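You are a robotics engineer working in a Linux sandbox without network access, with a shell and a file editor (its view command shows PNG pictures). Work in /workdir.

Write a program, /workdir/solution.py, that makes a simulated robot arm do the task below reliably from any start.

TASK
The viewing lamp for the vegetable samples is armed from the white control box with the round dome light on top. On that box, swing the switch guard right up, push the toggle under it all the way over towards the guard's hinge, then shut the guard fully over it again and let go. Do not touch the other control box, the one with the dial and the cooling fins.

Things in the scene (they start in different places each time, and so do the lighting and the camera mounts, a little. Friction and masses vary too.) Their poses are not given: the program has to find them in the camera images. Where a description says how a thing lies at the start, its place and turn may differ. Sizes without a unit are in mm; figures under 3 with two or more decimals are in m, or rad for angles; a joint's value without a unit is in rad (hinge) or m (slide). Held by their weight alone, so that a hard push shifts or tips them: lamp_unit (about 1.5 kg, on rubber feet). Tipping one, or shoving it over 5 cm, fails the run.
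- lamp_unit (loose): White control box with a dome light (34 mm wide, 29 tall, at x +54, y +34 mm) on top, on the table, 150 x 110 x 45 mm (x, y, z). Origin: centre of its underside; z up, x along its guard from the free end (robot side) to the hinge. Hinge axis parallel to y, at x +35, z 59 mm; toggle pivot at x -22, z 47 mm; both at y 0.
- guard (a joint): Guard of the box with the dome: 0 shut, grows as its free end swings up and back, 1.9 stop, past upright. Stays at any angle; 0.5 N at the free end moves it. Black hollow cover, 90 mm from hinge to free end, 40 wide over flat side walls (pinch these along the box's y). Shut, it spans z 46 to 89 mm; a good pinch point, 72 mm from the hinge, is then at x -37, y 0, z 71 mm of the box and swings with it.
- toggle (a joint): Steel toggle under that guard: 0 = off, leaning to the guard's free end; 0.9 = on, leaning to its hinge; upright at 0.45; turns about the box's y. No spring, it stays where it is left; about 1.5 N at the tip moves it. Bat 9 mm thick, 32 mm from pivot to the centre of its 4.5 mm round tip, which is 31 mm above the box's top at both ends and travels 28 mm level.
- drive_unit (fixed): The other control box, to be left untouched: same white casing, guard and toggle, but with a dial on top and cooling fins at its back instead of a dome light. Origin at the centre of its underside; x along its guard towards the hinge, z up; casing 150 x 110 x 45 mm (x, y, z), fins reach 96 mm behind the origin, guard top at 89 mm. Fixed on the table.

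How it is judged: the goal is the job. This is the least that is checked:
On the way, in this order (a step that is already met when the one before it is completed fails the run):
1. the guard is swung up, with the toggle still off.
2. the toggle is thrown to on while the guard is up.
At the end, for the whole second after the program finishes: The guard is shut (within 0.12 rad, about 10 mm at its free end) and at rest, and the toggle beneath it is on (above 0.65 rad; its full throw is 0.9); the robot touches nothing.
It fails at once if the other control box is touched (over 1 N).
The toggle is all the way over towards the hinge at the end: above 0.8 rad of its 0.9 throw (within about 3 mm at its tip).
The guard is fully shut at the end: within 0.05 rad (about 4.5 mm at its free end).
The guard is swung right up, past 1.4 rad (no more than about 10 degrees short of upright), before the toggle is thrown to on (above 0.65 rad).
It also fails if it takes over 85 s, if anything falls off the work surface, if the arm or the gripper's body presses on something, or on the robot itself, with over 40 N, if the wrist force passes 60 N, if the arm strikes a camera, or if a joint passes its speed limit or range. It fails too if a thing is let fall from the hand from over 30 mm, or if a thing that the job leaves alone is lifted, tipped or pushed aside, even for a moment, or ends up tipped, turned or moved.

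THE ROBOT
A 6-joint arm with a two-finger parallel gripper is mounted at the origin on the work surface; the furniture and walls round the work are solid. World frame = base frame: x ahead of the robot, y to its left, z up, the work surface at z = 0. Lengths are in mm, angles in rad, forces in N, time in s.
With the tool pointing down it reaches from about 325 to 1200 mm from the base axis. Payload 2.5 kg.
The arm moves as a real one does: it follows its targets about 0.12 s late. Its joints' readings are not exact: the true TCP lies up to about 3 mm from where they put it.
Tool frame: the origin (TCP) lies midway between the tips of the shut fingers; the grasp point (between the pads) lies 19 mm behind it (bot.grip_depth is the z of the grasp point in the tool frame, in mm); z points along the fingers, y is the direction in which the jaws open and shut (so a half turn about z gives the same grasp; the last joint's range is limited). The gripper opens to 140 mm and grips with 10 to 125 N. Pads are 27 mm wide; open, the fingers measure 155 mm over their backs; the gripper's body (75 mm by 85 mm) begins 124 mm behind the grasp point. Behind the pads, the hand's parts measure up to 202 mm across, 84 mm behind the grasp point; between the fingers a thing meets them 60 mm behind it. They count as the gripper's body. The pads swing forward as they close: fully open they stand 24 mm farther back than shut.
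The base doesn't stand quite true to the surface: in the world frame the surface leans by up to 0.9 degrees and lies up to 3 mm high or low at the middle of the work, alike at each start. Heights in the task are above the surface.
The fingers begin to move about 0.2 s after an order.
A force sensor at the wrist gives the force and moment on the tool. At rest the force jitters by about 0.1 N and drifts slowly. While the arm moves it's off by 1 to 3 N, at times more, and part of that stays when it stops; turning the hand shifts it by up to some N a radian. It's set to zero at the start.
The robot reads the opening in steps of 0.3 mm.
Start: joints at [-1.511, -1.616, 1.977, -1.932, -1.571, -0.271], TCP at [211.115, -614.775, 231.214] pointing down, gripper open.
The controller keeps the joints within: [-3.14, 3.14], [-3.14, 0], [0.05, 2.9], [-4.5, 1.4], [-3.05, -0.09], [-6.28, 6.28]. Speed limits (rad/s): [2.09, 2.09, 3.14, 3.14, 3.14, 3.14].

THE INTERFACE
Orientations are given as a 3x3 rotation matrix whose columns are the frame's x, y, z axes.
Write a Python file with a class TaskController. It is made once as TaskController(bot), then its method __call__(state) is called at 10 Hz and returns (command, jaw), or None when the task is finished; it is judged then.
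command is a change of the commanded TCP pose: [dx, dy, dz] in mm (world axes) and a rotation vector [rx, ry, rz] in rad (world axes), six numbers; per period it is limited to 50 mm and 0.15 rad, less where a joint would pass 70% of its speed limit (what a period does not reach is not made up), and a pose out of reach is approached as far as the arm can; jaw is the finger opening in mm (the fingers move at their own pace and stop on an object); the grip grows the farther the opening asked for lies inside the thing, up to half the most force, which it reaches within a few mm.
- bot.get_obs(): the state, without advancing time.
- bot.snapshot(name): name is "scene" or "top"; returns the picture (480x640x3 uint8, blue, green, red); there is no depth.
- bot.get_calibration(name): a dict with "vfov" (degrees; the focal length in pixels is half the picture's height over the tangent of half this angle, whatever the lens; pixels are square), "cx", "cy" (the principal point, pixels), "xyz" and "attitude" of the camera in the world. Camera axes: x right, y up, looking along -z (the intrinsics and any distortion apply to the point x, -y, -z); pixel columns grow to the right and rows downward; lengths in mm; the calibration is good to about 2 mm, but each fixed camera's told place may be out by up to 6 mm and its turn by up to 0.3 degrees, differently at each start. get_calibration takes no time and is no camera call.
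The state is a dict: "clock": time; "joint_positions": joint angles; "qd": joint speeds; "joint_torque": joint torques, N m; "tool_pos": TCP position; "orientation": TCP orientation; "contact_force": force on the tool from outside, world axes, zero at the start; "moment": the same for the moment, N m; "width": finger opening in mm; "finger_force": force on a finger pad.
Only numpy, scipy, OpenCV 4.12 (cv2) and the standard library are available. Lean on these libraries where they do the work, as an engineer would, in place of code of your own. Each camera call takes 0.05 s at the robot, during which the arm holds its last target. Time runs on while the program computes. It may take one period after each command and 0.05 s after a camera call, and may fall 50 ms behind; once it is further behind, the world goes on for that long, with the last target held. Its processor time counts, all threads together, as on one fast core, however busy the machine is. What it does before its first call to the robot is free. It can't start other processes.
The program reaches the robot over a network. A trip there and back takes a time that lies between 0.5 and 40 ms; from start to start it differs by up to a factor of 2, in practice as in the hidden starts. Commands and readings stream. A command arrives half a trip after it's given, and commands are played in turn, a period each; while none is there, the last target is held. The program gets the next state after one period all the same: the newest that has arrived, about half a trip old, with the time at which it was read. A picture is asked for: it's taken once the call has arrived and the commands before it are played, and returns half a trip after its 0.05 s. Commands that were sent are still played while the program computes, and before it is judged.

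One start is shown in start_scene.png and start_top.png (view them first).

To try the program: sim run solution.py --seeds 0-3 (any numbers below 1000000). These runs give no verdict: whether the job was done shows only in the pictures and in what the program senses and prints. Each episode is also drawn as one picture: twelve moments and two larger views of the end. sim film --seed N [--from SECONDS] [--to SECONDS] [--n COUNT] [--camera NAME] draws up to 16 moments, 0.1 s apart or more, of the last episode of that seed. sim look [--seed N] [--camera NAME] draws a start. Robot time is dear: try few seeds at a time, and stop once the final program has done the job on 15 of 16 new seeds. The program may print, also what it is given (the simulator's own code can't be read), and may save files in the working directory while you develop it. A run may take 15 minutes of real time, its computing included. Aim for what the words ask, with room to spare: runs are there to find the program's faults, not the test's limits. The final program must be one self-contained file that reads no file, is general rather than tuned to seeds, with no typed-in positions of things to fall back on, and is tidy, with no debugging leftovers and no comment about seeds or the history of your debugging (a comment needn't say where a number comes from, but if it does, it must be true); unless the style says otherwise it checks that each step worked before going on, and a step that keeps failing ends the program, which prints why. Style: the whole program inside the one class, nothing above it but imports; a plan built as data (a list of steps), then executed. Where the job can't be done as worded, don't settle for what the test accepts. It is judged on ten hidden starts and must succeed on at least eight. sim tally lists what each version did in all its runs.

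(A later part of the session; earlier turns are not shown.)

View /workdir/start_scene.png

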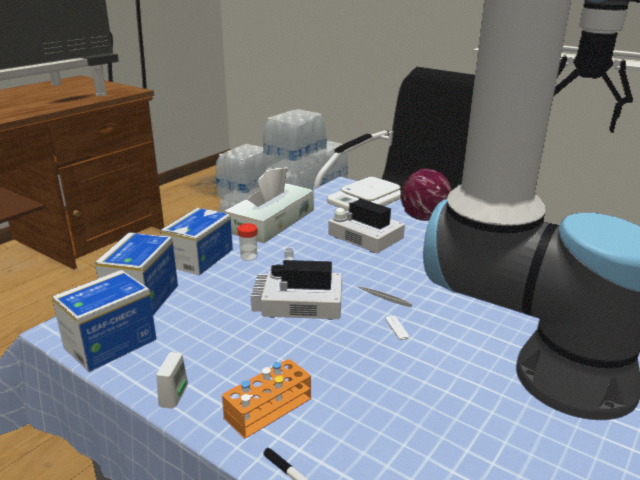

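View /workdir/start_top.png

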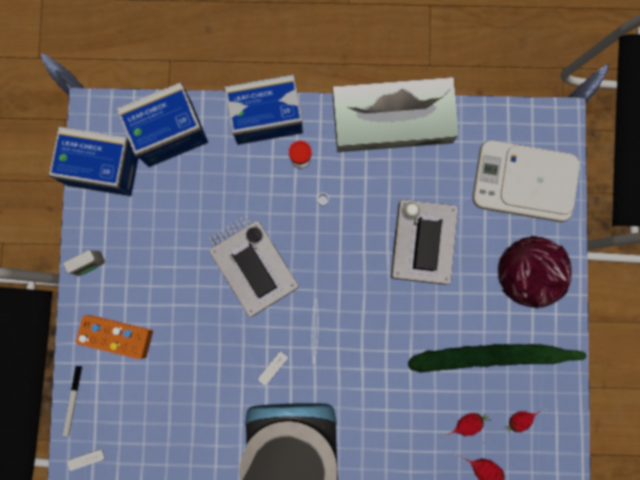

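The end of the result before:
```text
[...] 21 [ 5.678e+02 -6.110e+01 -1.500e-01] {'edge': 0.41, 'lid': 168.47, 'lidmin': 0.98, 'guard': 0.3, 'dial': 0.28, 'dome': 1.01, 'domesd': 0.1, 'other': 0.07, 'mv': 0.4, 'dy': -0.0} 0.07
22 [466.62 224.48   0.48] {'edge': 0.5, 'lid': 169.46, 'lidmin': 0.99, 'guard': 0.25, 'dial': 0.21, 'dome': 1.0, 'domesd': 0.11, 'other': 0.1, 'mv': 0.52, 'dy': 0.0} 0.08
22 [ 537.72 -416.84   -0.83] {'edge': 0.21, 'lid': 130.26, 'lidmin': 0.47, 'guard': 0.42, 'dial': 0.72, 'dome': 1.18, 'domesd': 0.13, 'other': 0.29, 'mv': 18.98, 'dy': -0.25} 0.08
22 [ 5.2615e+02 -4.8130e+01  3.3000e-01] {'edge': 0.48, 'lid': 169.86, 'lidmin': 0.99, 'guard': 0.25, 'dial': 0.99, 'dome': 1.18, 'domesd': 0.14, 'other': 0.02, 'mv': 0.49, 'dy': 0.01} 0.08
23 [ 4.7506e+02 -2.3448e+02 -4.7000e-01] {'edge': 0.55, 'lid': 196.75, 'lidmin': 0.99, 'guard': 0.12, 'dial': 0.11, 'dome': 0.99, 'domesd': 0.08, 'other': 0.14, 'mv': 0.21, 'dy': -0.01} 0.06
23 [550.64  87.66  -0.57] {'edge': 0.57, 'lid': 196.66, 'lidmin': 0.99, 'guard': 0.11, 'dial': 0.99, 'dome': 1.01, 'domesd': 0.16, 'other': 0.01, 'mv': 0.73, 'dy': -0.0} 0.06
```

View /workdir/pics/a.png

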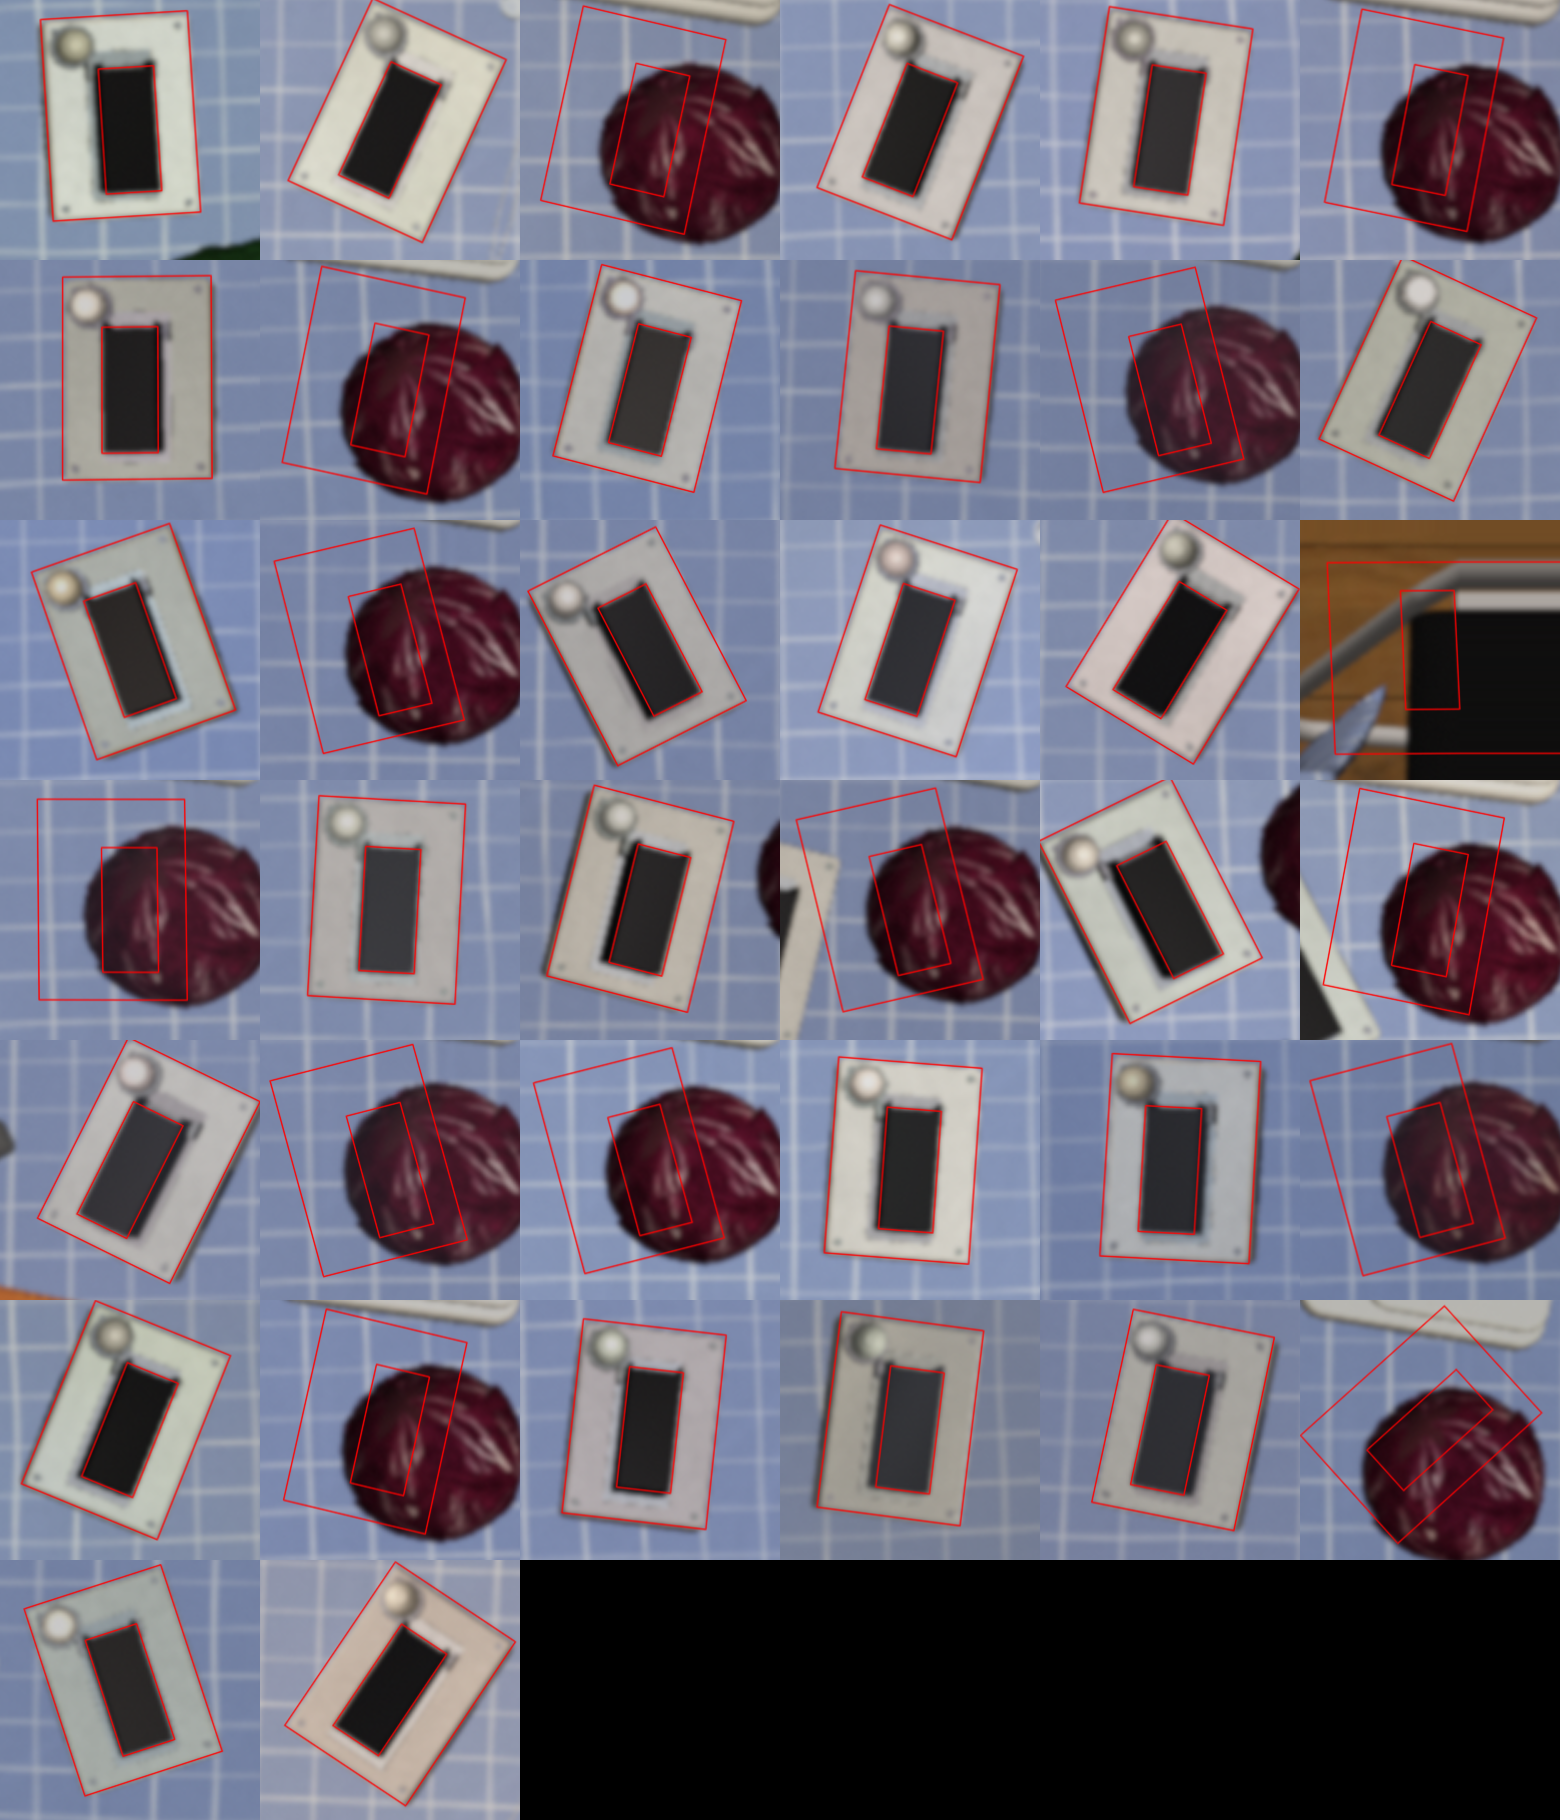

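```bash
cd /workdir; cat > solution.py <<'E'
import itertools

import cv2
import numpy as np
from scipy.ndimage import map_coordinates
from scipy.optimize import minimize
from scipy.spatial.transform import Rotation


class TaskController:
    PERIOD = 0.1
    LID_Z = 45.0
    GUARD_FRONT, GUARD_HALF_WIDTH, GUARD_BOTTOM, GUARD_TOP = -55.0, 20.0, 46.0, 89.0
    HINGE = np.array([35.0, 0.0, 59.0])
    PINCH = np.array([-37.0, 0.0, 71.0])
    PAD_HALF_WIDTH = 13.5
    X, Y, Z = np.eye(3)

    def __init__(self, bot):
        self.bot = bot
        self.state = bot.get_obs()
        self.target = self.state["tool_pos"].copy()
        self.jaw = self.state["width"]
        self.run = self.execute()

    def __call__(self, state):
        self.state = state
        return next(self.run, None)

    def execute(self):
        self.tag='find'
        self.find_lamp_box()
        self.tag='travel'
        yield from self.travel()
        self.tag='z'
        yield from self.move([-35,0,100],80)
        p=yield from self.probe(-self.Z,20,4,4)
        self.origin+=self.axes@self.Z*(p[2]-89); print('z',p)
        yield from self.move([-35,0,97])
        yield from self.move([-85,0,97])
        yield from self.move([-85,0,56])
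        self.tag='x'
        p=yield from self.probe(self.X,32,5,3)
        self.origin+=self.axes@self.X*(p[0]+68.5); print('x',p)
        yield from self.move([-76,0,56])
        self.jaw=72
        yield from self.wait(10)
        yield from self.move([-37,0,56])
        self.tag='y'
        p=yield from self.probe(self.Y,32,5,3)
        d=p[1]-(self.state['width']/2-20)
        self.origin+=self.axes@self.Y*d; print('y',p,d)
        yield from self.move([-37,0,56])
        self.tag='pinch'
        self.jaw=46
        yield from self.wait(8)
        for j in np.arange(45,38.4,-.5):
            self.jaw=j
            yield from self.wait(3)
            if self.state['finger_force']>5: break
        yield from self.wait(5)
        self.tag='swing'
        for a in self.ramp(50)*1.7:
            yield self.command(self.world(self.tip(a)))
        yield from self.wait(5)
        self.jaw=60
        yield from self.wait(8)
        self.tag='toggle'
        yield from self.move([-62,0,self.tip(1.7)[2]])
        self.jaw=0
        yield from self.wait(8)
        yield from self.move([-62,0,69])
        p=yield from self.probe(self.X,38,6,6); print('toggle',p)
        yield from self.move([-62,0,69])
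        yield from self.move([-62,0,200])

    def tip(self,a):
        return self.HINGE+Rotation.from_euler('y',a).apply(self.PINCH-self.HINGE)-15*self.Z

    def world(self, point):
        return self.origin + self.axes @ point

    def local(self, point):
        return self.axes.T @ (point - self.origin)

    def force(self):
        return self.axes.T @ self.state["contact_force"]

    def command(self, target, turn=(0.0, 0.0, 0.0)):
        step, self.target = target - self.target, target
        return np.r_[step, turn], self.jaw

    @staticmethod
    def ramp(periods):
        return (1 - np.cos(np.linspace(0, np.pi, periods + 1)[1:])) / 2

    def wait(self, periods):
        for _ in range(periods):
            yield self.command(self.target)

    def move(self, point, speed=70.0):
        start, goal = self.target, self.world(point)
        for s in self.ramp(3 + int(np.linalg.norm(goal - start) / speed / self.PERIOD)):
            yield self.command(start + s * (goal - start))
        yield from self.wait(2)

    def probe(self, direction, reach, speed, threshold):
        yield from self.wait(3)
        rest = self.force()
        for _ in range(int(reach/speed/self.PERIOD)):
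            yield self.command(self.target + self.axes @ direction * speed * self.PERIOD)
            if (rest - self.force()) @ direction > threshold:
                break
        p=self.local(self.state['tool_pos'])
        yield from self.wait(5)
        return p

    def travel(self):
        self.jaw = 0.0
        start, goal = self.target, self.world([-35, 0, 200])
        a, b = (np.array([np.hypot(*p[:2]), np.arctan2(p[1], p[0]), p[2]]) for p in (start, goal))
        turn = Rotation.from_matrix(self.axes @ np.diag([1, -1, -1]) @ self.state["orientation"].T).as_rotvec()
        done = 0.0
        for s in self.ramp(35):
            radius, bearing, z = a + s * (b - a)
            yield self.command(np.array([radius * np.cos(bearing), radius * np.sin(bearing), z+60*np.sin(np.pi*s)]), turn * (s - done))
            done = s
        yield from self.wait(3)

    def find_lamp_box(self):
        cal=self.bot.get_calibration('top')
        im=np.mean([self.bot.snapshot('top') for _ in range(3)],0)
        p=[p for p,f in V().find(im,cal) if f['lidmin']>.85 and f['dial']>.7][0]
        self.origin=np.r_[p[:2],0.]; self.axes=Rotation.from_euler('z',p[2]).as_matrix()
        print(p)
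E
cat > wrap.txt <<'E'

import pickle, time
_T=TaskController
class TaskController(_T):
    def __call__(self,st):
        if not hasattr(self,'log'): self.log=[]; self.fn='/workdir/logs/%d.pkl'%time.time_ns()
        r=_T.__call__(self,st)
        if getattr(self,'axes',None) is not None and getattr(self,'origin',None) is not None:
            self.log.append((getattr(self,'tag',''),st['clock'],*self.local(self.target),*self.local(st['tool_pos']),*self.force(),*(self.axes.T@st['moment']),self.jaw,st['width'],st['finger_force']))
        if r is None: pickle.dump(self.log,open(self.fn,'wb')); print(self.fn)
        return r
E
cat > show.py <<'E'
import pickle,sys,glob
f=sys.argv[1]; f=f if '/' in f else sorted(glob.glob('logs/*'))[int(f)]
L=pickle.load(open(f,'rb')); a,b=map(float,sys.argv[2:4]); k=int(sys.argv[4]) if len(sys.argv)>4 else 1
for r in L[::k]:
    if a<=r[1]<=b: print('%-6s %.1f | %.1f %.1f %.1f | %.1f %.1f %.1f | F %.1f %.1f %.1f | M %.2f %.2f %.2f | %.1f %.1f %.1f'%r)
E
mkdir -p logs; (sed '/^if __name__/,$d' vis.py; cat solution.py wrap.txt) > dev.py; sim run dev.py --seeds 1; python3 show.py -1 4 23
```

```text
seed 1: ran (48.59 s)
  peaks (forces smoothed over 0.04 s; joint_speed as a share of its limit): {'wrist_N': 19.9, 'joint_speed': 0.16}
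  printed:
    [ 4.45250202e+02 -1.65545255e+02  4.10480402e-02]
    z [-34.9694443   -0.15669571  91.51814537]
    x [-6.47243758e+01  1.23410170e-02  5.59721882e+01]
    y [-36.98192042   7.64512819  56.09877924] -8.309871808984838
    toggle [-28.97260374   0.07971399  68.77696474]
    /workdir/logs/1799219685119121027.pkl
seed 1 drawn, picture: /workdir/pics/film_25_1.png
1 run
z      4.1 | -35.0 0.0 195.7 | -35.0 -0.0 199.9 | F 0.2 0.5 0.2 | M 0.01 -0.01 0.01 | 0.0 0.0 0.0
z      4.2 | -35.0 0.0 190.5 | -35.0 -0.1 198.9 | F 0.1 0.4 0.4 | M -0.01 0.00 0.02 | 0.0 0.0 0.0
z      4.3 | -35.0 0.0 183.5 | -34.9 -0.1 196.1 | F 0.4 0.6 0.3 | M -0.01 -0.01 0.02 | 0.0 0.0 0.0
z      4.4 | -35.0 0.0 175.0 | -34.9 -0.1 191.4 | F 0.2 0.8 1.0 | M 0.01 0.01 0.02 | 0.0 0.0 0.0
z      4.5 | -35.0 0.0 165.5 | -34.9 -0.1 184.9 | F 0.2 0.8 0.7 | M -0.02 0.02 0.02 | 0.0 0.0 0.0
z      4.6 | -35.0 0.0 155.2 | -34.9 -0.1 176.8 | F 0.6 -0.0 1.0 | M -0.00 -0.01 -0.00 | 0.0 0.0 0.0
z      4.7 | -35.0 -0.0 144.8 | -34.9 -0.1 167.6 | F 0.7 -0.3 -0.1 | M 0.01 -0.01 0.02 | 0.0 0.0 0.0
z      4.8 | -35.0 -0.0 134.5 | -34.9 -0.1 157.6 | F 0.3 -0.0 0.1 | M 0.01 -0.02 0.02 | 0.0 0.0 0.0
z      4.9 | -35.0 -0.0 125.0 | -34.9 -0.1 147.3 | F 0.3 0.2 0.2 | M 0.01 -0.01 0.01 | 0.0 0.0 0.0
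z      5.0 | -35.0 -0.0 116.5 | -35.0 -0.0 137.1 | F -0.4 -0.1 0.9 | M 0.01 -0.01 0.00 | 0.0 0.0 0.0
z      5.1 | -35.0 -0.0 109.5 | -34.9 -0.1 127.5 | F -0.3 1.0 -0.0 | M 0.01 -0.03 0.01 | 0.0 0.0 0.0
z      5.2 | -35.0 -0.0 104.3 | -35.0 -0.0 118.8 | F 0.3 0.5 0.5 | M 0.00 -0.01 0.02 | 0.0 0.0 0.0
z      5.3 | -35.0 -0.0 101.1 | -35.0 0.0 111.5 | F -0.2 0.1 -0.6 | M -0.00 -0.02 0.01 | 0.0 0.0 0.0
z      5.4 | -35.0 -0.0 100.0 | -35.1 0.1 105.9 | F -0.1 0.1 -0.9 | M 0.00 -0.01 0.01 | 0.0 0.0 0.0
z      5.5 | -35.0 -0.0 100.0 | -35.1 0.1 102.2 | F 0.1 0.6 -0.2 | M 0.00 -0.00 0.01 | 0.0 0.0 0.0
z      5.6 | -35.0 -0.0 100.0 | -35.1 0.1 100.5 | F 0.3 0.6 -0.2 | M -0.01 -0.01 0.01 | 0.0 0.0 0.0
z      5.7 | -35.0 -0.0 100.0 | -35.0 0.0 100.1 | F 0.1 0.6 -0.0 | M -0.01 -0.00 0.01 | 0.0 0.0 0.0
z      5.8 | -35.0 -0.0 100.0 | -35.0 0.0 100.0 | F 0.1 0.5 0.1 | M -0.00 0.01 0.01 | 0.0 0.0 0.0
z      5.9 | -35.0 -0.0 100.0 | -35.0 0.0 100.0 | F 0.1 0.5 0.1 | M 0.01 -0.02 0.00 | 0.0 0.0 0.0
z      6.0 | -35.0 -0.0 99.6 | -35.0 0.0 100.0 | F 0.1 0.5 0.2 | M -0.01 -0.00 0.01 | 0.0 0.0 0.0
z      6.1 | -35.0 -0.0 99.2 | -35.0 -0.0 100.0 | F 0.2 0.4 0.3 | M -0.01 -0.01 0.02 | 0.0 0.0 0.0
z      6.2 | -35.0 -0.0 98.8 | -35.0 -0.0 99.7 | F 0.1 0.5 0.2 | M -0.01 -0.00 0.01 | 0.0 0.0 0.0
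z      6.3 | -35.0 -0.0 98.4 | -35.0 -0.0 99.3 | F 0.0 0.5 0.0 | M -0.01 0.01 0.03 | 0.0 0.0 0.0
z      6.4 | -35.0 -0.0 98.0 | -35.0 0.0 98.9 | F -0.1 0.6 0.0 | M -0.01 0.01 0.01 | 0.0 0.0 0.0
z      6.5 | -35.0 -0.0 97.6 | -35.0 -0.0 98.5 | F 0.1 0.5 -0.0 | M 0.00 0.00 -0.01 | 0.0 0.0 0.0
z      6.6 | -35.0 -0.0 97.2 | -35.0 0.0 98.1 | F 0.1 0.6 0.2 | M 0.01 -0.00 0.00 | 0.0 0.0 0.0
z      6.7 | -35.0 -0.0 96.8 | -35.0 0.0 97.7 | F 0.0 0.4 0.1 | M -0.01 0.00 0.02 | 0.0 0.0 0.0
z      6.8 | -35.0 -0.0 96.4 | -35.0 0.0 97.3 | F 0.0 0.6 0.1 | M 0.01 -0.01 0.01 | 0.0 0.0 0.0
z      6.9 | -35.0 -0.0 96.0 | -35.0 0.0 96.9 | F 0.3 0.7 0.1 | M 0.00 -0.01 0.01 | 0.0 0.0 0.0
z      7.0 | -35.0 -0.0 95.6 | -35.0 0.0 96.5 | F 0.2 0.6 0.1 | M -0.01 -0.02 0.01 | 0.0 0.0 0.0
z      7.1 | -35.0 -0.0 95.2 | -35.0 0.0 96.1 | F 0.3 0.6 0.3 | M 0.02 0.00 0.01 | 0.0 0.0 0.0
z      7.2 | -35.0 -0.0 94.8 | -35.0 -0.0 95.7 | F 0.0 0.6 0.0 | M -0.00 0.00 0.02 | 0.0 0.0 0.0
z      7.3 | -35.0 -0.0 94.4 | -35.0 -0.0 95.3 | F 0.3 0.2 0.1 | M 0.00 -0.01 0.01 | 0.0 0.0 0.0
z      7.4 | -35.0 -0.0 94.0 | -35.0 0.0 94.9 | F 0.0 0.4 0.3 | M -0.00 -0.01 0.01 | 0.0 0.0 0.0
z      7.5 | -35.0 -0.0 93.6 | -35.0 0.0 94.5 | F 0.1 0.5 0.2 | M 0.02 0.00 0.01 | 0.0 0.0 0.0
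z      7.6 | -35.0 -0.0 93.2 | -35.0 -0.0 94.1 | F -0.0 0.5 0.2 | M 0.01 -0.01 0.00 | 0.0 0.0 0.0
z      7.7 | -35.0 -0.0 92.8 | -35.0 0.0 93.7 | F 0.2 0.2 0.3 | M 0.01 -0.00 0.02 | 0.0 0.0 0.0
z      7.8 | -35.0 -0.0 92.4 | -35.0 0.0 93.3 | F 0.2 0.3 0.4 | M -0.02 -0.02 -0.01 | 0.0 0.0 0.0
z      7.9 | -35.0 -0.0 92.0 | -35.0 -0.0 92.9 | F 0.2 0.5 0.1 | M 0.00 -0.01 -0.00 | 0.0 0.0 0.0
z      8.0 | -35.0 -0.0 91.6 | -35.0 0.0 92.5 | F 0.2 0.4 0.4 | M -0.01 -0.00 0.01 | 0.0 0.0 0.0
z      8.1 | -35.0 -0.0 91.2 | -35.0 0.0 92.1 | F 0.2 0.5 0.4 | M 0.00 -0.02 0.01 | 0.0 0.0 0.0
z      8.2 | -35.0 -0.0 90.8 | -35.0 -0.1 91.8 | F -1.3 1.2 4.1 | M 0.24 0.63 -0.02 | 0.0 -0.0 1.9
z      8.3 | -35.0 -0.0 90.8 | -35.0 -0.2 91.5 | F -4.8 3.2 10.4 | M 0.91 1.85 0.00 | 0.0 -0.0 5.1
z      8.4 | -35.0 -0.0 90.8 | -35.0 -0.3 91.3 | F -7.7 4.8 16.1 | M 1.56 2.93 -0.02 | 0.0 -0.0 7.9
z      8.5 | -35.0 -0.0 90.8 | -35.0 -0.3 91.3 | F -8.4 5.4 17.2 | M 1.75 3.20 -0.00 | 0.0 -0.0 8.5
z      8.6 | -35.0 -0.0 90.8 | -35.0 -0.3 91.3 | F -8.6 5.5 17.4 | M 1.79 3.25 0.01 | 0.0 -0.0 8.6
z      8.7 | -35.0 -0.0 90.8 | -35.0 -0.3 91.3 | F -8.6 5.5 17.4 | M 1.79 3.25 -0.03 | 0.0 -0.0 8.6
z      8.8 | -35.0 -0.0 89.6 | -35.0 -0.3 88.8 | F -8.6 5.5 17.4 | M 1.78 3.26 0.00 | 0.0 -0.0 8.6
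z      8.9 | -35.0 -0.0 92.6 | -35.0 -0.3 88.9 | F -6.6 4.3 13.4 | M 1.42 2.51 -0.00 | 0.0 -0.0 6.6
z      9.0 | -35.0 -0.0 95.7 | -35.0 -0.0 89.7 | F 0.1 0.4 -0.4 | M 0.01 -0.00 0.01 | 0.0 -0.0 0.0
z      9.1 | -35.0 -0.0 97.0 | -35.0 0.0 92.0 | F 0.3 0.2 -0.2 | M 0.01 0.00 -0.01 | 0.0 -0.0 0.0
z      9.2 | -35.0 -0.0 97.0 | -35.0 -0.0 94.8 | F 0.3 0.6 0.4 | M -0.00 -0.01 0.01 | 0.0 -0.0 0.0
z      9.3 | -35.0 -0.0 97.0 | -35.0 -0.0 96.5 | F 0.3 0.7 0.2 | M -0.00 -0.01 0.02 | 0.0 -0.0 0.0
z      9.4 | -36.2 -0.0 97.0 | -35.0 -0.0 96.9 | F -0.0 0.6 -0.0 | M -0.01 0.01 0.02 | 0.0 -0.0 0.0
z      9.5 | -39.8 -0.0 97.0 | -35.2 -0.1 97.0 | F 0.3 0.7 -0.2 | M 0.01 -0.03 0.01 | 0.0 -0.0 0.0
z      9.6 | -45.3 -0.0 97.0 | -36.3 -0.0 97.0 | F 0.5 1.0 0.4 | M -0.00 -0.05 0.01 | 0.0 -0.0 0.0
z      9.7 | -52.3 0.0 97.0 | -39.3 -0.0 97.0 | F 1.0 0.2 0.2 | M 0.01 -0.07 0.02 | 0.0 -0.0 0.0
z      9.8 | -60.0 -0.0 97.0 | -44.3 -0.0 97.0 | F 0.5 0.0 0.8 | M 0.00 -0.04 0.01 | 0.0 -0.0 0.0
z      9.9 | -67.7 -0.0 97.0 | -50.8 -0.0 97.0 | F 0.6 0.2 0.2 | M 0.03 -0.03 0.03 | 0.0 -0.0 0.0
z      10.0 | -74.7 0.0 97.0 | -58.3 -0.0 97.0 | F 0.6 0.9 -0.4 | M 0.00 -0.02 0.00 | 0.0 -0.0 0.0
z      10.1 | -80.2 0.0 97.0 | -65.8 -0.0 97.0 | F 1.2 0.4 -0.0 | M 0.01 0.01 0.01 | 0.0 -0.0 0.0
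z      10.2 | -83.8 0.0 97.0 | -72.8 -0.0 97.0 | F 0.2 0.9 1.0 | M 0.01 0.02 0.03 | 0.0 -0.0 0.0
z      10.3 | -85.0 0.0 97.0 | -78.6 -0.0 97.0 | F 0.7 -0.1 0.3 | M 0.00 0.06 0.01 | 0.0 -0.0 0.0
z      10.4 | -85.0 0.0 97.0 | -82.5 0.0 97.0 | F 0.3 0.3 0.1 | M 0.02 0.06 0.00 | 0.0 -0.0 0.0
z      10.5 | -85.0 0.0 97.0 | -84.4 0.0 97.0 | F 0.5 0.4 0.2 | M -0.01 0.01 0.01 | 0.0 -0.0 0.0
z      10.6 | -85.0 0.0 95.4 | -84.9 -0.0 97.0 | F 0.4 0.7 0.0 | M -0.01 0.01 0.02 | 0.0 -0.0 0.0
z      10.7 | -85.0 0.0 91.0 | -85.0 -0.0 96.8 | F 0.3 0.4 0.3 | M -0.01 -0.01 0.01 | 0.0 -0.0 0.0
z      10.8 | -85.0 0.0 84.3 | -84.9 -0.1 95.4 | F 0.4 1.2 0.4 | M -0.01 -0.01 0.02 | 0.0 -0.0 0.0
z      10.9 | -85.0 0.0 76.5 | -84.9 -0.1 91.7 | F 0.0 0.4 0.3 | M 0.01 0.00 -0.00 | 0.0 -0.0 0.0
z      11.0 | -85.0 0.0 68.7 | -84.9 -0.1 85.7 | F 0.4 0.2 1.0 | M 0.01 -0.00 0.01 | 0.0 -0.0 0.0
z      11.1 | -85.0 0.0 62.0 | -84.9 -0.1 78.3 | F -0.8 0.3 1.3 | M 0.01 -0.01 -0.01 | 0.0 -0.0 0.0
z      11.2 | -85.0 0.0 57.6 | -85.0 -0.0 70.6 | F -0.0 0.7 0.4 | M -0.00 -0.01 0.00 | 0.0 -0.0 0.0
z      11.3 | -85.0 0.0 56.0 | -85.0 0.0 63.9 | F 0.3 1.1 -0.0 | M 0.00 -0.00 0.00 | 0.0 -0.0 0.0
z      11.4 | -85.0 0.0 56.0 | -85.1 0.1 59.0 | F 0.2 0.5 -0.0 | M -0.00 -0.01 0.01 | 0.0 -0.0 0.0
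z      11.5 | -85.0 0.0 56.0 | -85.1 0.1 56.7 | F 0.3 0.5 -0.3 | M 0.00 -0.01 0.01 | 0.0 -0.0 0.0
x      11.6 | -85.0 0.0 56.0 | -85.0 0.0 56.1 | F 0.3 0.5 0.1 | M 0.00 -0.01 0.00 | 0.0 -0.0 0.0
x      11.7 | -85.0 0.0 56.0 | -85.0 0.0 56.0 | F 0.2 0.4 0.1 | M 0.01 -0.01 0.01 | 0.0 -0.0 0.0
x      11.8 | -85.0 0.0 56.0 | -85.0 0.0 56.0 | F 0.3 0.4 0.1 | M 0.01 0.00 0.01 | 0.0 -0.0 0.0
x      11.9 | -84.5 0.0 56.0 | -85.0 0.0 56.0 | F 0.3 0.5 0.1 | M 0.00 -0.01 0.01 | 0.0 -0.0 0.0
x      12.0 | -84.0 0.0 56.0 | -84.9 0.1 56.0 | F 0.3 0.3 0.1 | M -0.01 -0.01 0.01 | 0.0 -0.0 0.0
x      12.1 | -83.5 0.0 56.0 | -84.6 0.0 56.0 | F 0.4 0.4 -0.2 | M 0.00 -0.00 0.01 | 0.0 -0.0 0.0
x      12.2 | -83.0 0.0 56.0 | -84.1 0.0 56.0 | F 0.2 0.5 0.2 | M 0.01 -0.00 0.01 | 0.0 -0.0 0.0
x      12.3 | -82.5 0.0 56.0 | -83.6 0.0 56.0 | F 0.2 0.5 0.1 | M -0.01 -0.00 0.01 | 0.0 -0.0 0.0
x      12.4 | -82.0 0.0 56.0 | -83.1 -0.0 56.0 | F 0.2 0.4 0.0 | M 0.01 -0.01 0.01 | 0.0 -0.0 0.0
x      12.5 | -81.5 0.0 56.0 | -82.6 -0.0 56.0 | F -0.1 0.5 0.3 | M 0.01 -0.01 0.01 | 0.0 -0.0 0.0
x      12.6 | -81.0 0.0 56.0 | -82.1 -0.0 56.0 | F 0.2 0.7 0.2 | M 0.01 -0.00 0.01 | 0.0 -0.0 0.0
x      12.7 | -80.5 0.0 56.0 | -81.6 -0.0 56.0 | F -0.0 0.6 0.4 | M 0.01 -0.02 -0.00 | 0.0 -0.0 0.0
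x      12.8 | -80.0 0.0 56.0 | -81.1 0.0 56.0 | F -0.1 0.5 0.3 | M 0.01 -0.00 0.01 | 0.0 -0.0 0.0
x      12.9 | -79.5 0.0 56.0 | -80.6 0.0 56.0 | F 0.2 0.5 0.2 | M -0.01 -0.00 0.01 | 0.0 -0.0 0.0
x      13.0 | -79.0 0.0 56.0 | -80.1 -0.0 56.0 | F 0.2 0.3 0.2 | M 0.01 -0.01 0.01 | 0.0 -0.0 0.0
x      13.1 | -78.5 0.0 56.0 | -79.6 -0.0 56.0 | F 0.0 0.7 0.1 | M -0.02 0.01 0.02 | 0.0 -0.0 0.0
x      13.2 | -78.0 0.0 56.0 | -79.1 0.0 56.0 | F 0.1 0.6 0.2 | M 0.01 -0.01 0.00 | 0.0 -0.0 0.0
x      13.3 | -77.5 0.0 56.0 | -78.6 0.0 56.0 | F 0.3 0.7 0.1 | M 0.01 -0.01 0.02 | 0.0 -0.0 0.0
x      13.4 | -77.0 0.0 56.0 | -78.1 -0.0 56.0 | F 0.1 0.7 0.0 | M -0.01 -0.01 0.02 | 0.0 -0.0 0.0
x      13.5 | -76.5 0.0 56.0 | -77.6 0.0 56.0 | F -0.0 0.4 0.2 | M 0.00 -0.01 0.01 | 0.0 -0.0 0.0
x      13.6 | -76.0 0.0 56.0 | -77.1 0.0 56.0 | F -0.1 0.5 0.1 | M 0.00 -0.01 0.02 | 0.0 -0.0 0.0
x      13.7 | -75.5 0.0 56.0 | -76.6 0.0 56.0 | F 0.3 0.4 -0.0 | M -0.00 -0.00 0.00 | 0.0 -0.0 0.0
x      13.8 | -75.0 0.0 56.0 | -76.1 -0.0 56.0 | F 0.1 0.5 0.0 | M -0.01 0.00 -0.01 | 0.0 -0.0 0.0
x      13.9 | -74.5 0.0 56.0 | -75.6 0.0 56.0 | F 0.3 0.4 -0.0 | M 0.00 0.01 0.00 | 0.0 -0.0 0.0
x      14.0 | -74.0 0.0 56.0 | -75.1 0.0 56.0 | F 0.1 0.7 0.1 | M 0.01 -0.00 0.01 | 0.0 -0.0 0.0
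x      14.1 | -73.5 0.0 56.0 | -74.6 -0.0 56.0 | F 0.3 0.6 0.0 | M -0.01 -0.00 0.01 | 0.0 -0.0 0.0
x      14.2 | -73.0 0.0 56.0 | -74.1 0.0 56.0 | F 0.5 0.4 0.3 | M 0.03 -0.02 0.02 | 0.0 -0.0 0.0
x      14.3 | -72.5 0.0 56.0 | -73.6 -0.0 56.0 | F 0.0 0.6 0.2 | M 0.01 -0.01 0.00 | 0.0 -0.0 0.0
x      14.4 | -72.0 0.0 56.0 | -73.1 0.0 56.0 | F -0.1 0.5 0.2 | M 0.00 -0.01 -0.00 | 0.0 -0.0 0.0
x      14.5 | -71.5 0.0 56.0 | -72.6 0.0 56.0 | F -0.1 0.7 -0.2 | M -0.00 0.01 0.00 | 0.0 -0.0 0.0
x      14.6 | -71.0 0.0 56.0 | -72.1 -0.0 56.0 | F -0.1 0.7 -0.1 | M 0.01 0.00 0.00 | 0.0 -0.0 0.0
x      14.7 | -70.5 0.0 56.0 | -71.6 0.0 56.0 | F 0.1 0.5 -0.0 | M 0.01 0.01 0.01 | 0.0 -0.0 0.0
x      14.8 | -70.0 0.0 56.0 | -71.1 0.0 56.0 | F 0.2 0.4 -0.0 | M -0.00 -0.01 0.02 | 0.0 -0.0 0.0
x      14.9 | -69.5 0.0 56.0 | -70.6 -0.0 56.0 | F 0.2 0.5 0.2 | M -0.01 -0.00 0.02 | 0.0 -0.0 0.0
x      15.0 | -69.0 0.0 56.0 | -70.1 0.0 56.0 | F 0.1 0.5 0.1 | M -0.01 0.00 -0.00 | 0.0 -0.0 0.0
x      15.1 | -68.5 0.0 56.0 | -69.6 -0.0 56.0 | F 0.1 0.4 0.1 | M -0.00 0.01 -0.01 | 0.0 -0.0 0.0
x      15.2 | -68.0 0.0 56.0 | -69.1 -0.0 56.0 | F 0.0 0.3 -0.1 | M -0.01 -0.02 0.01 | 0.0 -0.0 0.0
x      15.3 | -67.5 0.0 56.0 | -68.6 0.0 56.0 | F 0.0 0.6 -0.2 | M -0.01 0.00 0.00 | 0.0 -0.0 0.0
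x      15.4 | -67.0 0.0 56.0 | -68.1 -0.0 56.0 | F 0.3 0.2 0.1 | M 0.01 0.01 0.01 | 0.0 -0.0 0.0
x      15.5 | -66.5 0.0 56.0 | -67.6 0.0 56.0 | F 0.1 0.3 0.1 | M 0.01 -0.02 0.01 | 0.0 -0.0 0.0
x      15.6 | -66.0 0.0 56.0 | -67.1 -0.0 56.0 | F -0.0 0.3 -0.2 | M 0.01 -0.01 0.02 | 0.0 -0.0 0.0
x      15.7 | -65.5 0.0 56.0 | -66.6 0.0 56.0 | F 0.0 0.6 -0.3 | M 0.00 0.01 -0.00 | 0.0 -0.0 0.0
x      15.8 | -65.0 0.0 56.0 | -66.1 0.0 56.0 | F 0.0 0.5 -0.3 | M 0.00 0.01 0.01 | 0.0 -0.0 0.0
x      15.9 | -64.5 0.0 56.0 | -65.6 0.0 56.0 | F -0.1 0.5 -0.1 | M -0.02 0.01 -0.00 | 0.0 -0.0 0.0
x      16.0 | -64.0 0.0 56.0 | -65.1 0.0 56.0 | F -0.0 0.4 -0.0 | M -0.00 -0.00 0.00 | 0.0 -0.0 0.0
x      16.1 | -64.0 0.0 56.0 | -64.7 0.0 56.0 | F -3.7 0.3 1.5 | M 0.01 1.24 0.00 | 0.0 -0.0 1.8
x      16.2 | -64.0 0.0 56.0 | -64.6 0.0 55.9 | F -8.3 0.9 4.5 | M 0.11 2.86 0.01 | 0.0 0.0 4.1
x      16.3 | -64.0 0.0 56.0 | -64.5 0.0 55.8 | F -9.4 0.8 5.4 | M 0.15 3.28 -0.01 | 0.0 0.0 4.7
x      16.4 | -64.0 0.0 56.0 | -64.5 0.0 55.8 | F -9.6 0.9 5.6 | M 0.17 3.33 -0.00 | 0.0 0.0 4.8
x      16.5 | -64.0 0.0 56.0 | -64.5 0.0 55.8 | F -9.7 0.8 5.7 | M 0.16 3.35 0.00 | 0.0 0.0 4.8
x      16.6 | -69.0 0.0 56.0 | -68.3 0.0 55.8 | F -9.7 0.9 5.6 | M 0.16 3.34 -0.01 | 0.0 0.0 4.8
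x      16.7 | -71.9 0.0 56.0 | -68.4 -0.0 55.9 | F -6.9 0.6 4.1 | M 0.05 2.40 0.01 | 0.0 0.0 3.5
x      16.8 | -74.8 0.0 56.0 | -69.1 -0.0 56.0 | F 0.3 0.6 -0.0 | M -0.01 -0.04 0.00 | 0.0 0.0 0.0
x      16.9 | -76.0 0.0 56.0 | -71.3 -0.0 56.0 | F 0.4 0.5 0.1 | M -0.00 -0.03 0.01 | 0.0 0.0 0.0
x      17.0 | -76.0 0.0 56.0 | -73.9 0.0 56.0 | F -0.2 0.4 0.5 | M -0.01 0.02 0.00 | 0.0 0.0 0.0
x      17.1 | -76.0 0.0 56.0 | -75.5 0.0 56.0 | F 0.1 0.3 -0.2 | M -0.01 0.02 -0.01 | 0.0 0.0 0.0
x      17.2 | -76.0 0.0 56.0 | -75.9 -0.0 56.0 | F 0.3 0.6 -0.0 | M -0.00 0.01 0.00 | 72.0 0.0 0.0
x      17.3 | -76.0 0.0 56.0 | -76.0 0.0 56.0 | F 0.4 0.6 0.1 | M 0.00 -0.01 0.01 | 72.0 0.0 0.0
x      17.4 | -76.0 0.0 56.0 | -76.0 0.0 56.0 | F 0.3 0.7 -0.0 | M -0.00 -0.01 0.01 | 72.0 0.0 0.0
x      17.5 | -76.0 0.0 56.0 | -76.0 -0.0 56.0 | F 0.3 0.6 -0.0 | M 0.00 -0.01 0.01 | 72.0 20.1 0.0
x      17.6 | -76.0 0.0 56.0 | -76.0 0.0 56.0 | F 0.4 0.6 0.1 | M 0.02 -0.01 0.00 | 72.0 45.4 0.0
x      17.7 | -76.0 0.0 56.0 | -76.0 0.0 56.0 | F 0.2 0.6 0.1 | M 0.00 -0.01 0.00 | 72.0 69.9 0.0
x      17.8 | -76.0 0.0 56.0 | -76.0 -0.0 56.0 | F 0.4 0.7 0.0 | M 0.01 -0.00 0.01 | 72.0 71.9 0.0
x      17.9 | -76.0 0.0 56.0 | -76.0 -0.0 56.0 | F 0.4 0.6 0.1 | M 0.00 -0.02 -0.00 | 72.0 71.9 0.0
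x      18.0 | -76.0 0.0 56.0 | -76.0 0.0 56.0 | F 0.4 0.6 -0.0 | M -0.00 -0.02 0.01 | 72.0 71.9 0.0
x      18.1 | -76.0 0.0 56.0 | -76.0 -0.0 56.0 | F 0.4 0.5 0.0 | M -0.00 -0.00 0.01 | 72.0 71.9 0.0
x      18.2 | -74.5 0.0 56.0 | -76.0 0.0 56.0 | F 0.3 0.6 0.1 | M -0.01 0.00 0.01 | 72.0 71.9 0.0
x      18.3 | -70.3 0.0 56.0 | -75.8 0.0 56.0 | F 0.2 0.7 0.2 | M 0.00 0.03 0.01 | 72.0 71.9 0.0
x      18.4 | -64.0 0.0 56.0 | -74.5 0.0 56.0 | F -0.1 0.5 0.1 | M -0.01 0.05 0.01 | 72.0 71.9 0.0
x      18.5 | -56.5 -0.0 56.0 | -70.9 0.0 56.0 | F -0.6 0.5 0.4 | M 0.02 0.04 0.02 | 72.0 71.9 0.0
x      18.6 | -49.0 -0.0 56.0 | -65.2 -0.0 56.0 | F -0.6 0.8 -0.2 | M 0.01 0.03 0.00 | 72.0 71.9 0.0
x      18.7 | -42.7 -0.0 56.0 | -58.2 -0.1 56.1 | F 0.1 -0.3 0.3 | M 0.00 -0.00 0.02 | 72.0 71.9 0.0
x      18.8 | -38.5 -0.0 56.0 | -51.0 -0.1 56.1 | F -0.6 1.2 0.6 | M 0.00 -0.03 0.01 | 72.0 71.9 0.0
x      18.9 | -37.0 -0.0 56.0 | -44.6 -0.1 56.1 | F 0.3 0.2 0.7 | M -0.01 -0.06 0.02 | 72.0 71.9 0.0
x      19.0 | -37.0 -0.0 56.0 | -40.0 -0.0 56.0 | F 0.1 0.8 0.1 | M 0.01 -0.06 0.01 | 72.0 71.9 0.0
x      19.1 | -37.0 -0.0 56.0 | -37.7 -0.0 56.1 | F 0.5 0.2 -0.1 | M -0.03 -0.06 0.01 | 72.0 71.9 0.0
y      19.2 | -37.0 -0.0 56.0 | -37.1 -0.0 56.0 | F -0.0 0.3 0.0 | M 0.01 -0.01 0.01 | 72.0 71.9 0.0
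y      19.3 | -37.0 -0.0 56.0 | -37.0 0.0 56.0 | F 0.1 0.4 -0.1 | M 0.01 -0.02 0.03 | 72.0 71.9 0.0
y      19.4 | -37.0 -0.0 56.0 | -37.0 0.0 56.0 | F 0.1 0.4 0.0 | M -0.01 -0.02 -0.00 | 72.0 71.9 0.0
y      19.5 | -37.0 0.5 56.0 | -37.0 -0.0 56.0 | F 0.2 0.3 -0.0 | M -0.00 -0.01 0.00 | 72.0 71.9 0.0
y      19.6 | -37.0 1.0 56.0 | -37.0 0.1 56.0 | F 0.1 0.3 0.0 | M -0.01 0.01 0.01 | 72.0 71.9 0.0
y      19.7 | -37.0 1.5 56.0 | -37.0 0.4 56.0 | F -0.2 0.3 0.0 | M -0.00 -0.00 -0.00 | 72.0 71.9 0.0
y      19.8 | -37.0 2.0 56.0 | -37.0 0.9 56.0 | F 0.3 0.0 0.1 | M 0.00 -0.02 0.01 | 72.0 71.9 0.0
y      19.9 | -37.0 2.5 56.0 | -37.0 1.4 56.0 | F 0.2 0.3 -0.0 | M 0.01 -0.01 -0.01 | 72.0 71.9 0.0
y      20.0 | -37.0 3.0 56.0 | -37.0 1.9 56.0 | F -0.1 0.4 0.0 | M -0.01 -0.01 -0.00 | 72.0 71.9 0.0
y      20.1 | -37.0 3.5 56.0 | -37.0 2.4 56.0 | F -0.1 0.5 -0.0 | M -0.00 -0.00 -0.00 | 72.0 71.9 0.0
y      20.2 | -37.0 4.0 56.0 | -37.0 2.9 56.0 | F 0.1 0.4 0.1 | M -0.00 -0.01 0.01 | 72.0 71.9 0.0
y      20.3 | -37.0 4.5 56.0 | -37.0 3.4 56.0 | F 0.0 0.5 -0.1 | M -0.01 0.00 0.01 | 72.0 71.9 0.0
y      20.4 | -37.0 5.0 56.0 | -37.0 3.9 56.0 | F 0.4 0.3 0.0 | M -0.00 -0.00 -0.00 | 72.0 71.9 0.0
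y      20.5 | -37.0 5.5 56.0 | -37.0 4.4 56.0 | F 0.3 0.3 -0.3 | M -0.00 -0.00 0.02 | 72.0 71.9 0.0
y      20.6 | -37.0 6.0 56.0 | -37.0 4.9 56.0 | F 0.1 0.1 -0.0 | M 0.02 0.01 0.01 | 72.0 71.9 0.0
y      20.7 | -37.0 6.5 56.0 | -37.0 5.4 56.0 | F 0.1 0.2 0.3 | M 0.01 -0.01 0.02 | 72.0 71.9 0.0
y      20.8 | -37.0 7.0 56.0 | -37.0 5.9 56.0 | F 0.2 0.1 0.2 | M 0.01 -0.01 0.01 | 72.0 71.9 0.0
y      20.9 | -37.0 7.5 56.0 | -37.0 6.4 56.0 | F -0.0 -0.0 -0.0 | M -0.02 -0.02 0.00 | 72.0 71.9 0.0
y      21.0 | -37.0 8.0 56.0 | -37.0 6.9 56.0 | F 0.2 0.3 0.0 | M -0.01 0.01 -0.01 | 72.0 71.9 0.0
y      21.1 | -37.0 8.5 56.0 | -37.0 7.4 56.0 | F 0.1 -0.6 -0.1 | M -0.27 0.02 0.00 | 72.0 71.9 0.4
y      21.2 | -37.0 8.5 56.0 | -37.0 7.6 56.1 | F -0.2 -3.6 -1.2 | M -1.33 0.15 -0.04 | 72.0 71.9 1.9
y      21.3 | -37.0 8.5 56.0 | -36.9 7.8 56.2 | F -0.7 -5.7 -1.0 | M -2.10 0.36 -0.09 | 72.0 71.9 3.1
y      21.4 | -37.0 8.5 56.0 | -36.9 7.9 56.3 | F -0.9 -6.3 -0.9 | M -2.29 0.44 -0.12 | 72.0 71.9 3.3
y      21.5 | -37.0 8.5 56.0 | -36.9 7.9 56.3 | F -1.0 -6.2 -0.9 | M -2.28 0.44 -0.10 | 72.0 71.9 3.3
y      21.6 | -37.0 8.5 56.0 | -36.9 7.9 56.3 | F -0.9 -6.3 -0.9 | M -2.30 0.43 -0.11 | 72.0 71.9 3.3
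y      21.7 | -37.0 15.2 56.0 | -36.9 16.2 56.3 | F -0.9 -6.3 -0.8 | M -2.31 0.43 -0.10 | 72.0 71.9 3.3
y      21.8 | -37.0 11.0 56.0 | -37.0 16.0 56.3 | F -0.9 -4.6 -0.3 | M -1.78 0.43 -0.10 | 72.0 71.9 2.6
y      21.9 | -37.0 5.8 56.0 | -37.0 15.0 56.1 | F -0.1 0.7 0.1 | M 0.07 -0.00 0.01 | 72.0 71.9 0.0
y      22.0 | -37.0 1.6 56.0 | -37.0 11.7 56.0 | F -0.1 0.3 0.1 | M 0.03 -0.01 -0.00 | 72.0 71.9 0.0
y      22.1 | -37.0 -0.0 56.0 | -37.0 7.1 56.0 | F 0.6 0.6 -0.0 | M -0.02 0.00 0.01 | 72.0 71.9 0.0
y      22.2 | -37.0 -0.0 56.0 | -37.0 2.9 56.1 | F 0.3 0.5 -0.1 | M -0.06 -0.00 0.01 | 72.0 71.9 0.0
y      22.3 | -37.0 -0.0 56.0 | -37.0 0.7 56.0 | F 0.5 0.2 0.3 | M -0.06 -0.01 0.03 | 72.0 71.9 0.0
pinch  22.4 | -37.0 -0.0 56.0 | -37.0 0.1 56.0 | F 0.2 0.5 0.1 | M -0.01 -0.01 0.02 | 46.0 71.9 0.0
pinch  22.5 | -37.0 -0.0 56.0 | -37.0 0.0 56.0 | F 0.3 0.6 0.2 | M -0.01 0.00 0.01 | 46.0 71.9 0.0
pinch  22.6 | -37.0 -0.0 56.0 | -37.0 0.0 56.0 | F 0.2 0.6 0.2 | M 0.02 0.00 -0.01 | 46.0 71.9 0.0
pinch  22.7 | -37.0 -0.0 56.0 | -37.0 0.0 56.0 | F 0.3 0.6 0.1 | M 0.01 -0.03 0.02 | 46.0 51.8 0.0
pinch  22.8 | -37.0 -0.0 56.0 | -37.0 0.0 56.0 | F 0.2 0.6 0.2 | M 0.00 -0.01 0.00 | 46.0 45.9 0.0
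pinch  22.9 | -37.0 -0.0 56.0 | -37.0 0.0 56.0 | F 0.2 0.7 0.2 | M -0.00 -0.01 -0.00 | 46.0 45.9 0.0
pinch  23.0 | -37.0 -0.0 56.0 | -37.0 -0.0 56.0 | F 0.2 0.6 0.1 | M -0.00 -0.01 0.02 | 46.0 45.9 0.0
```

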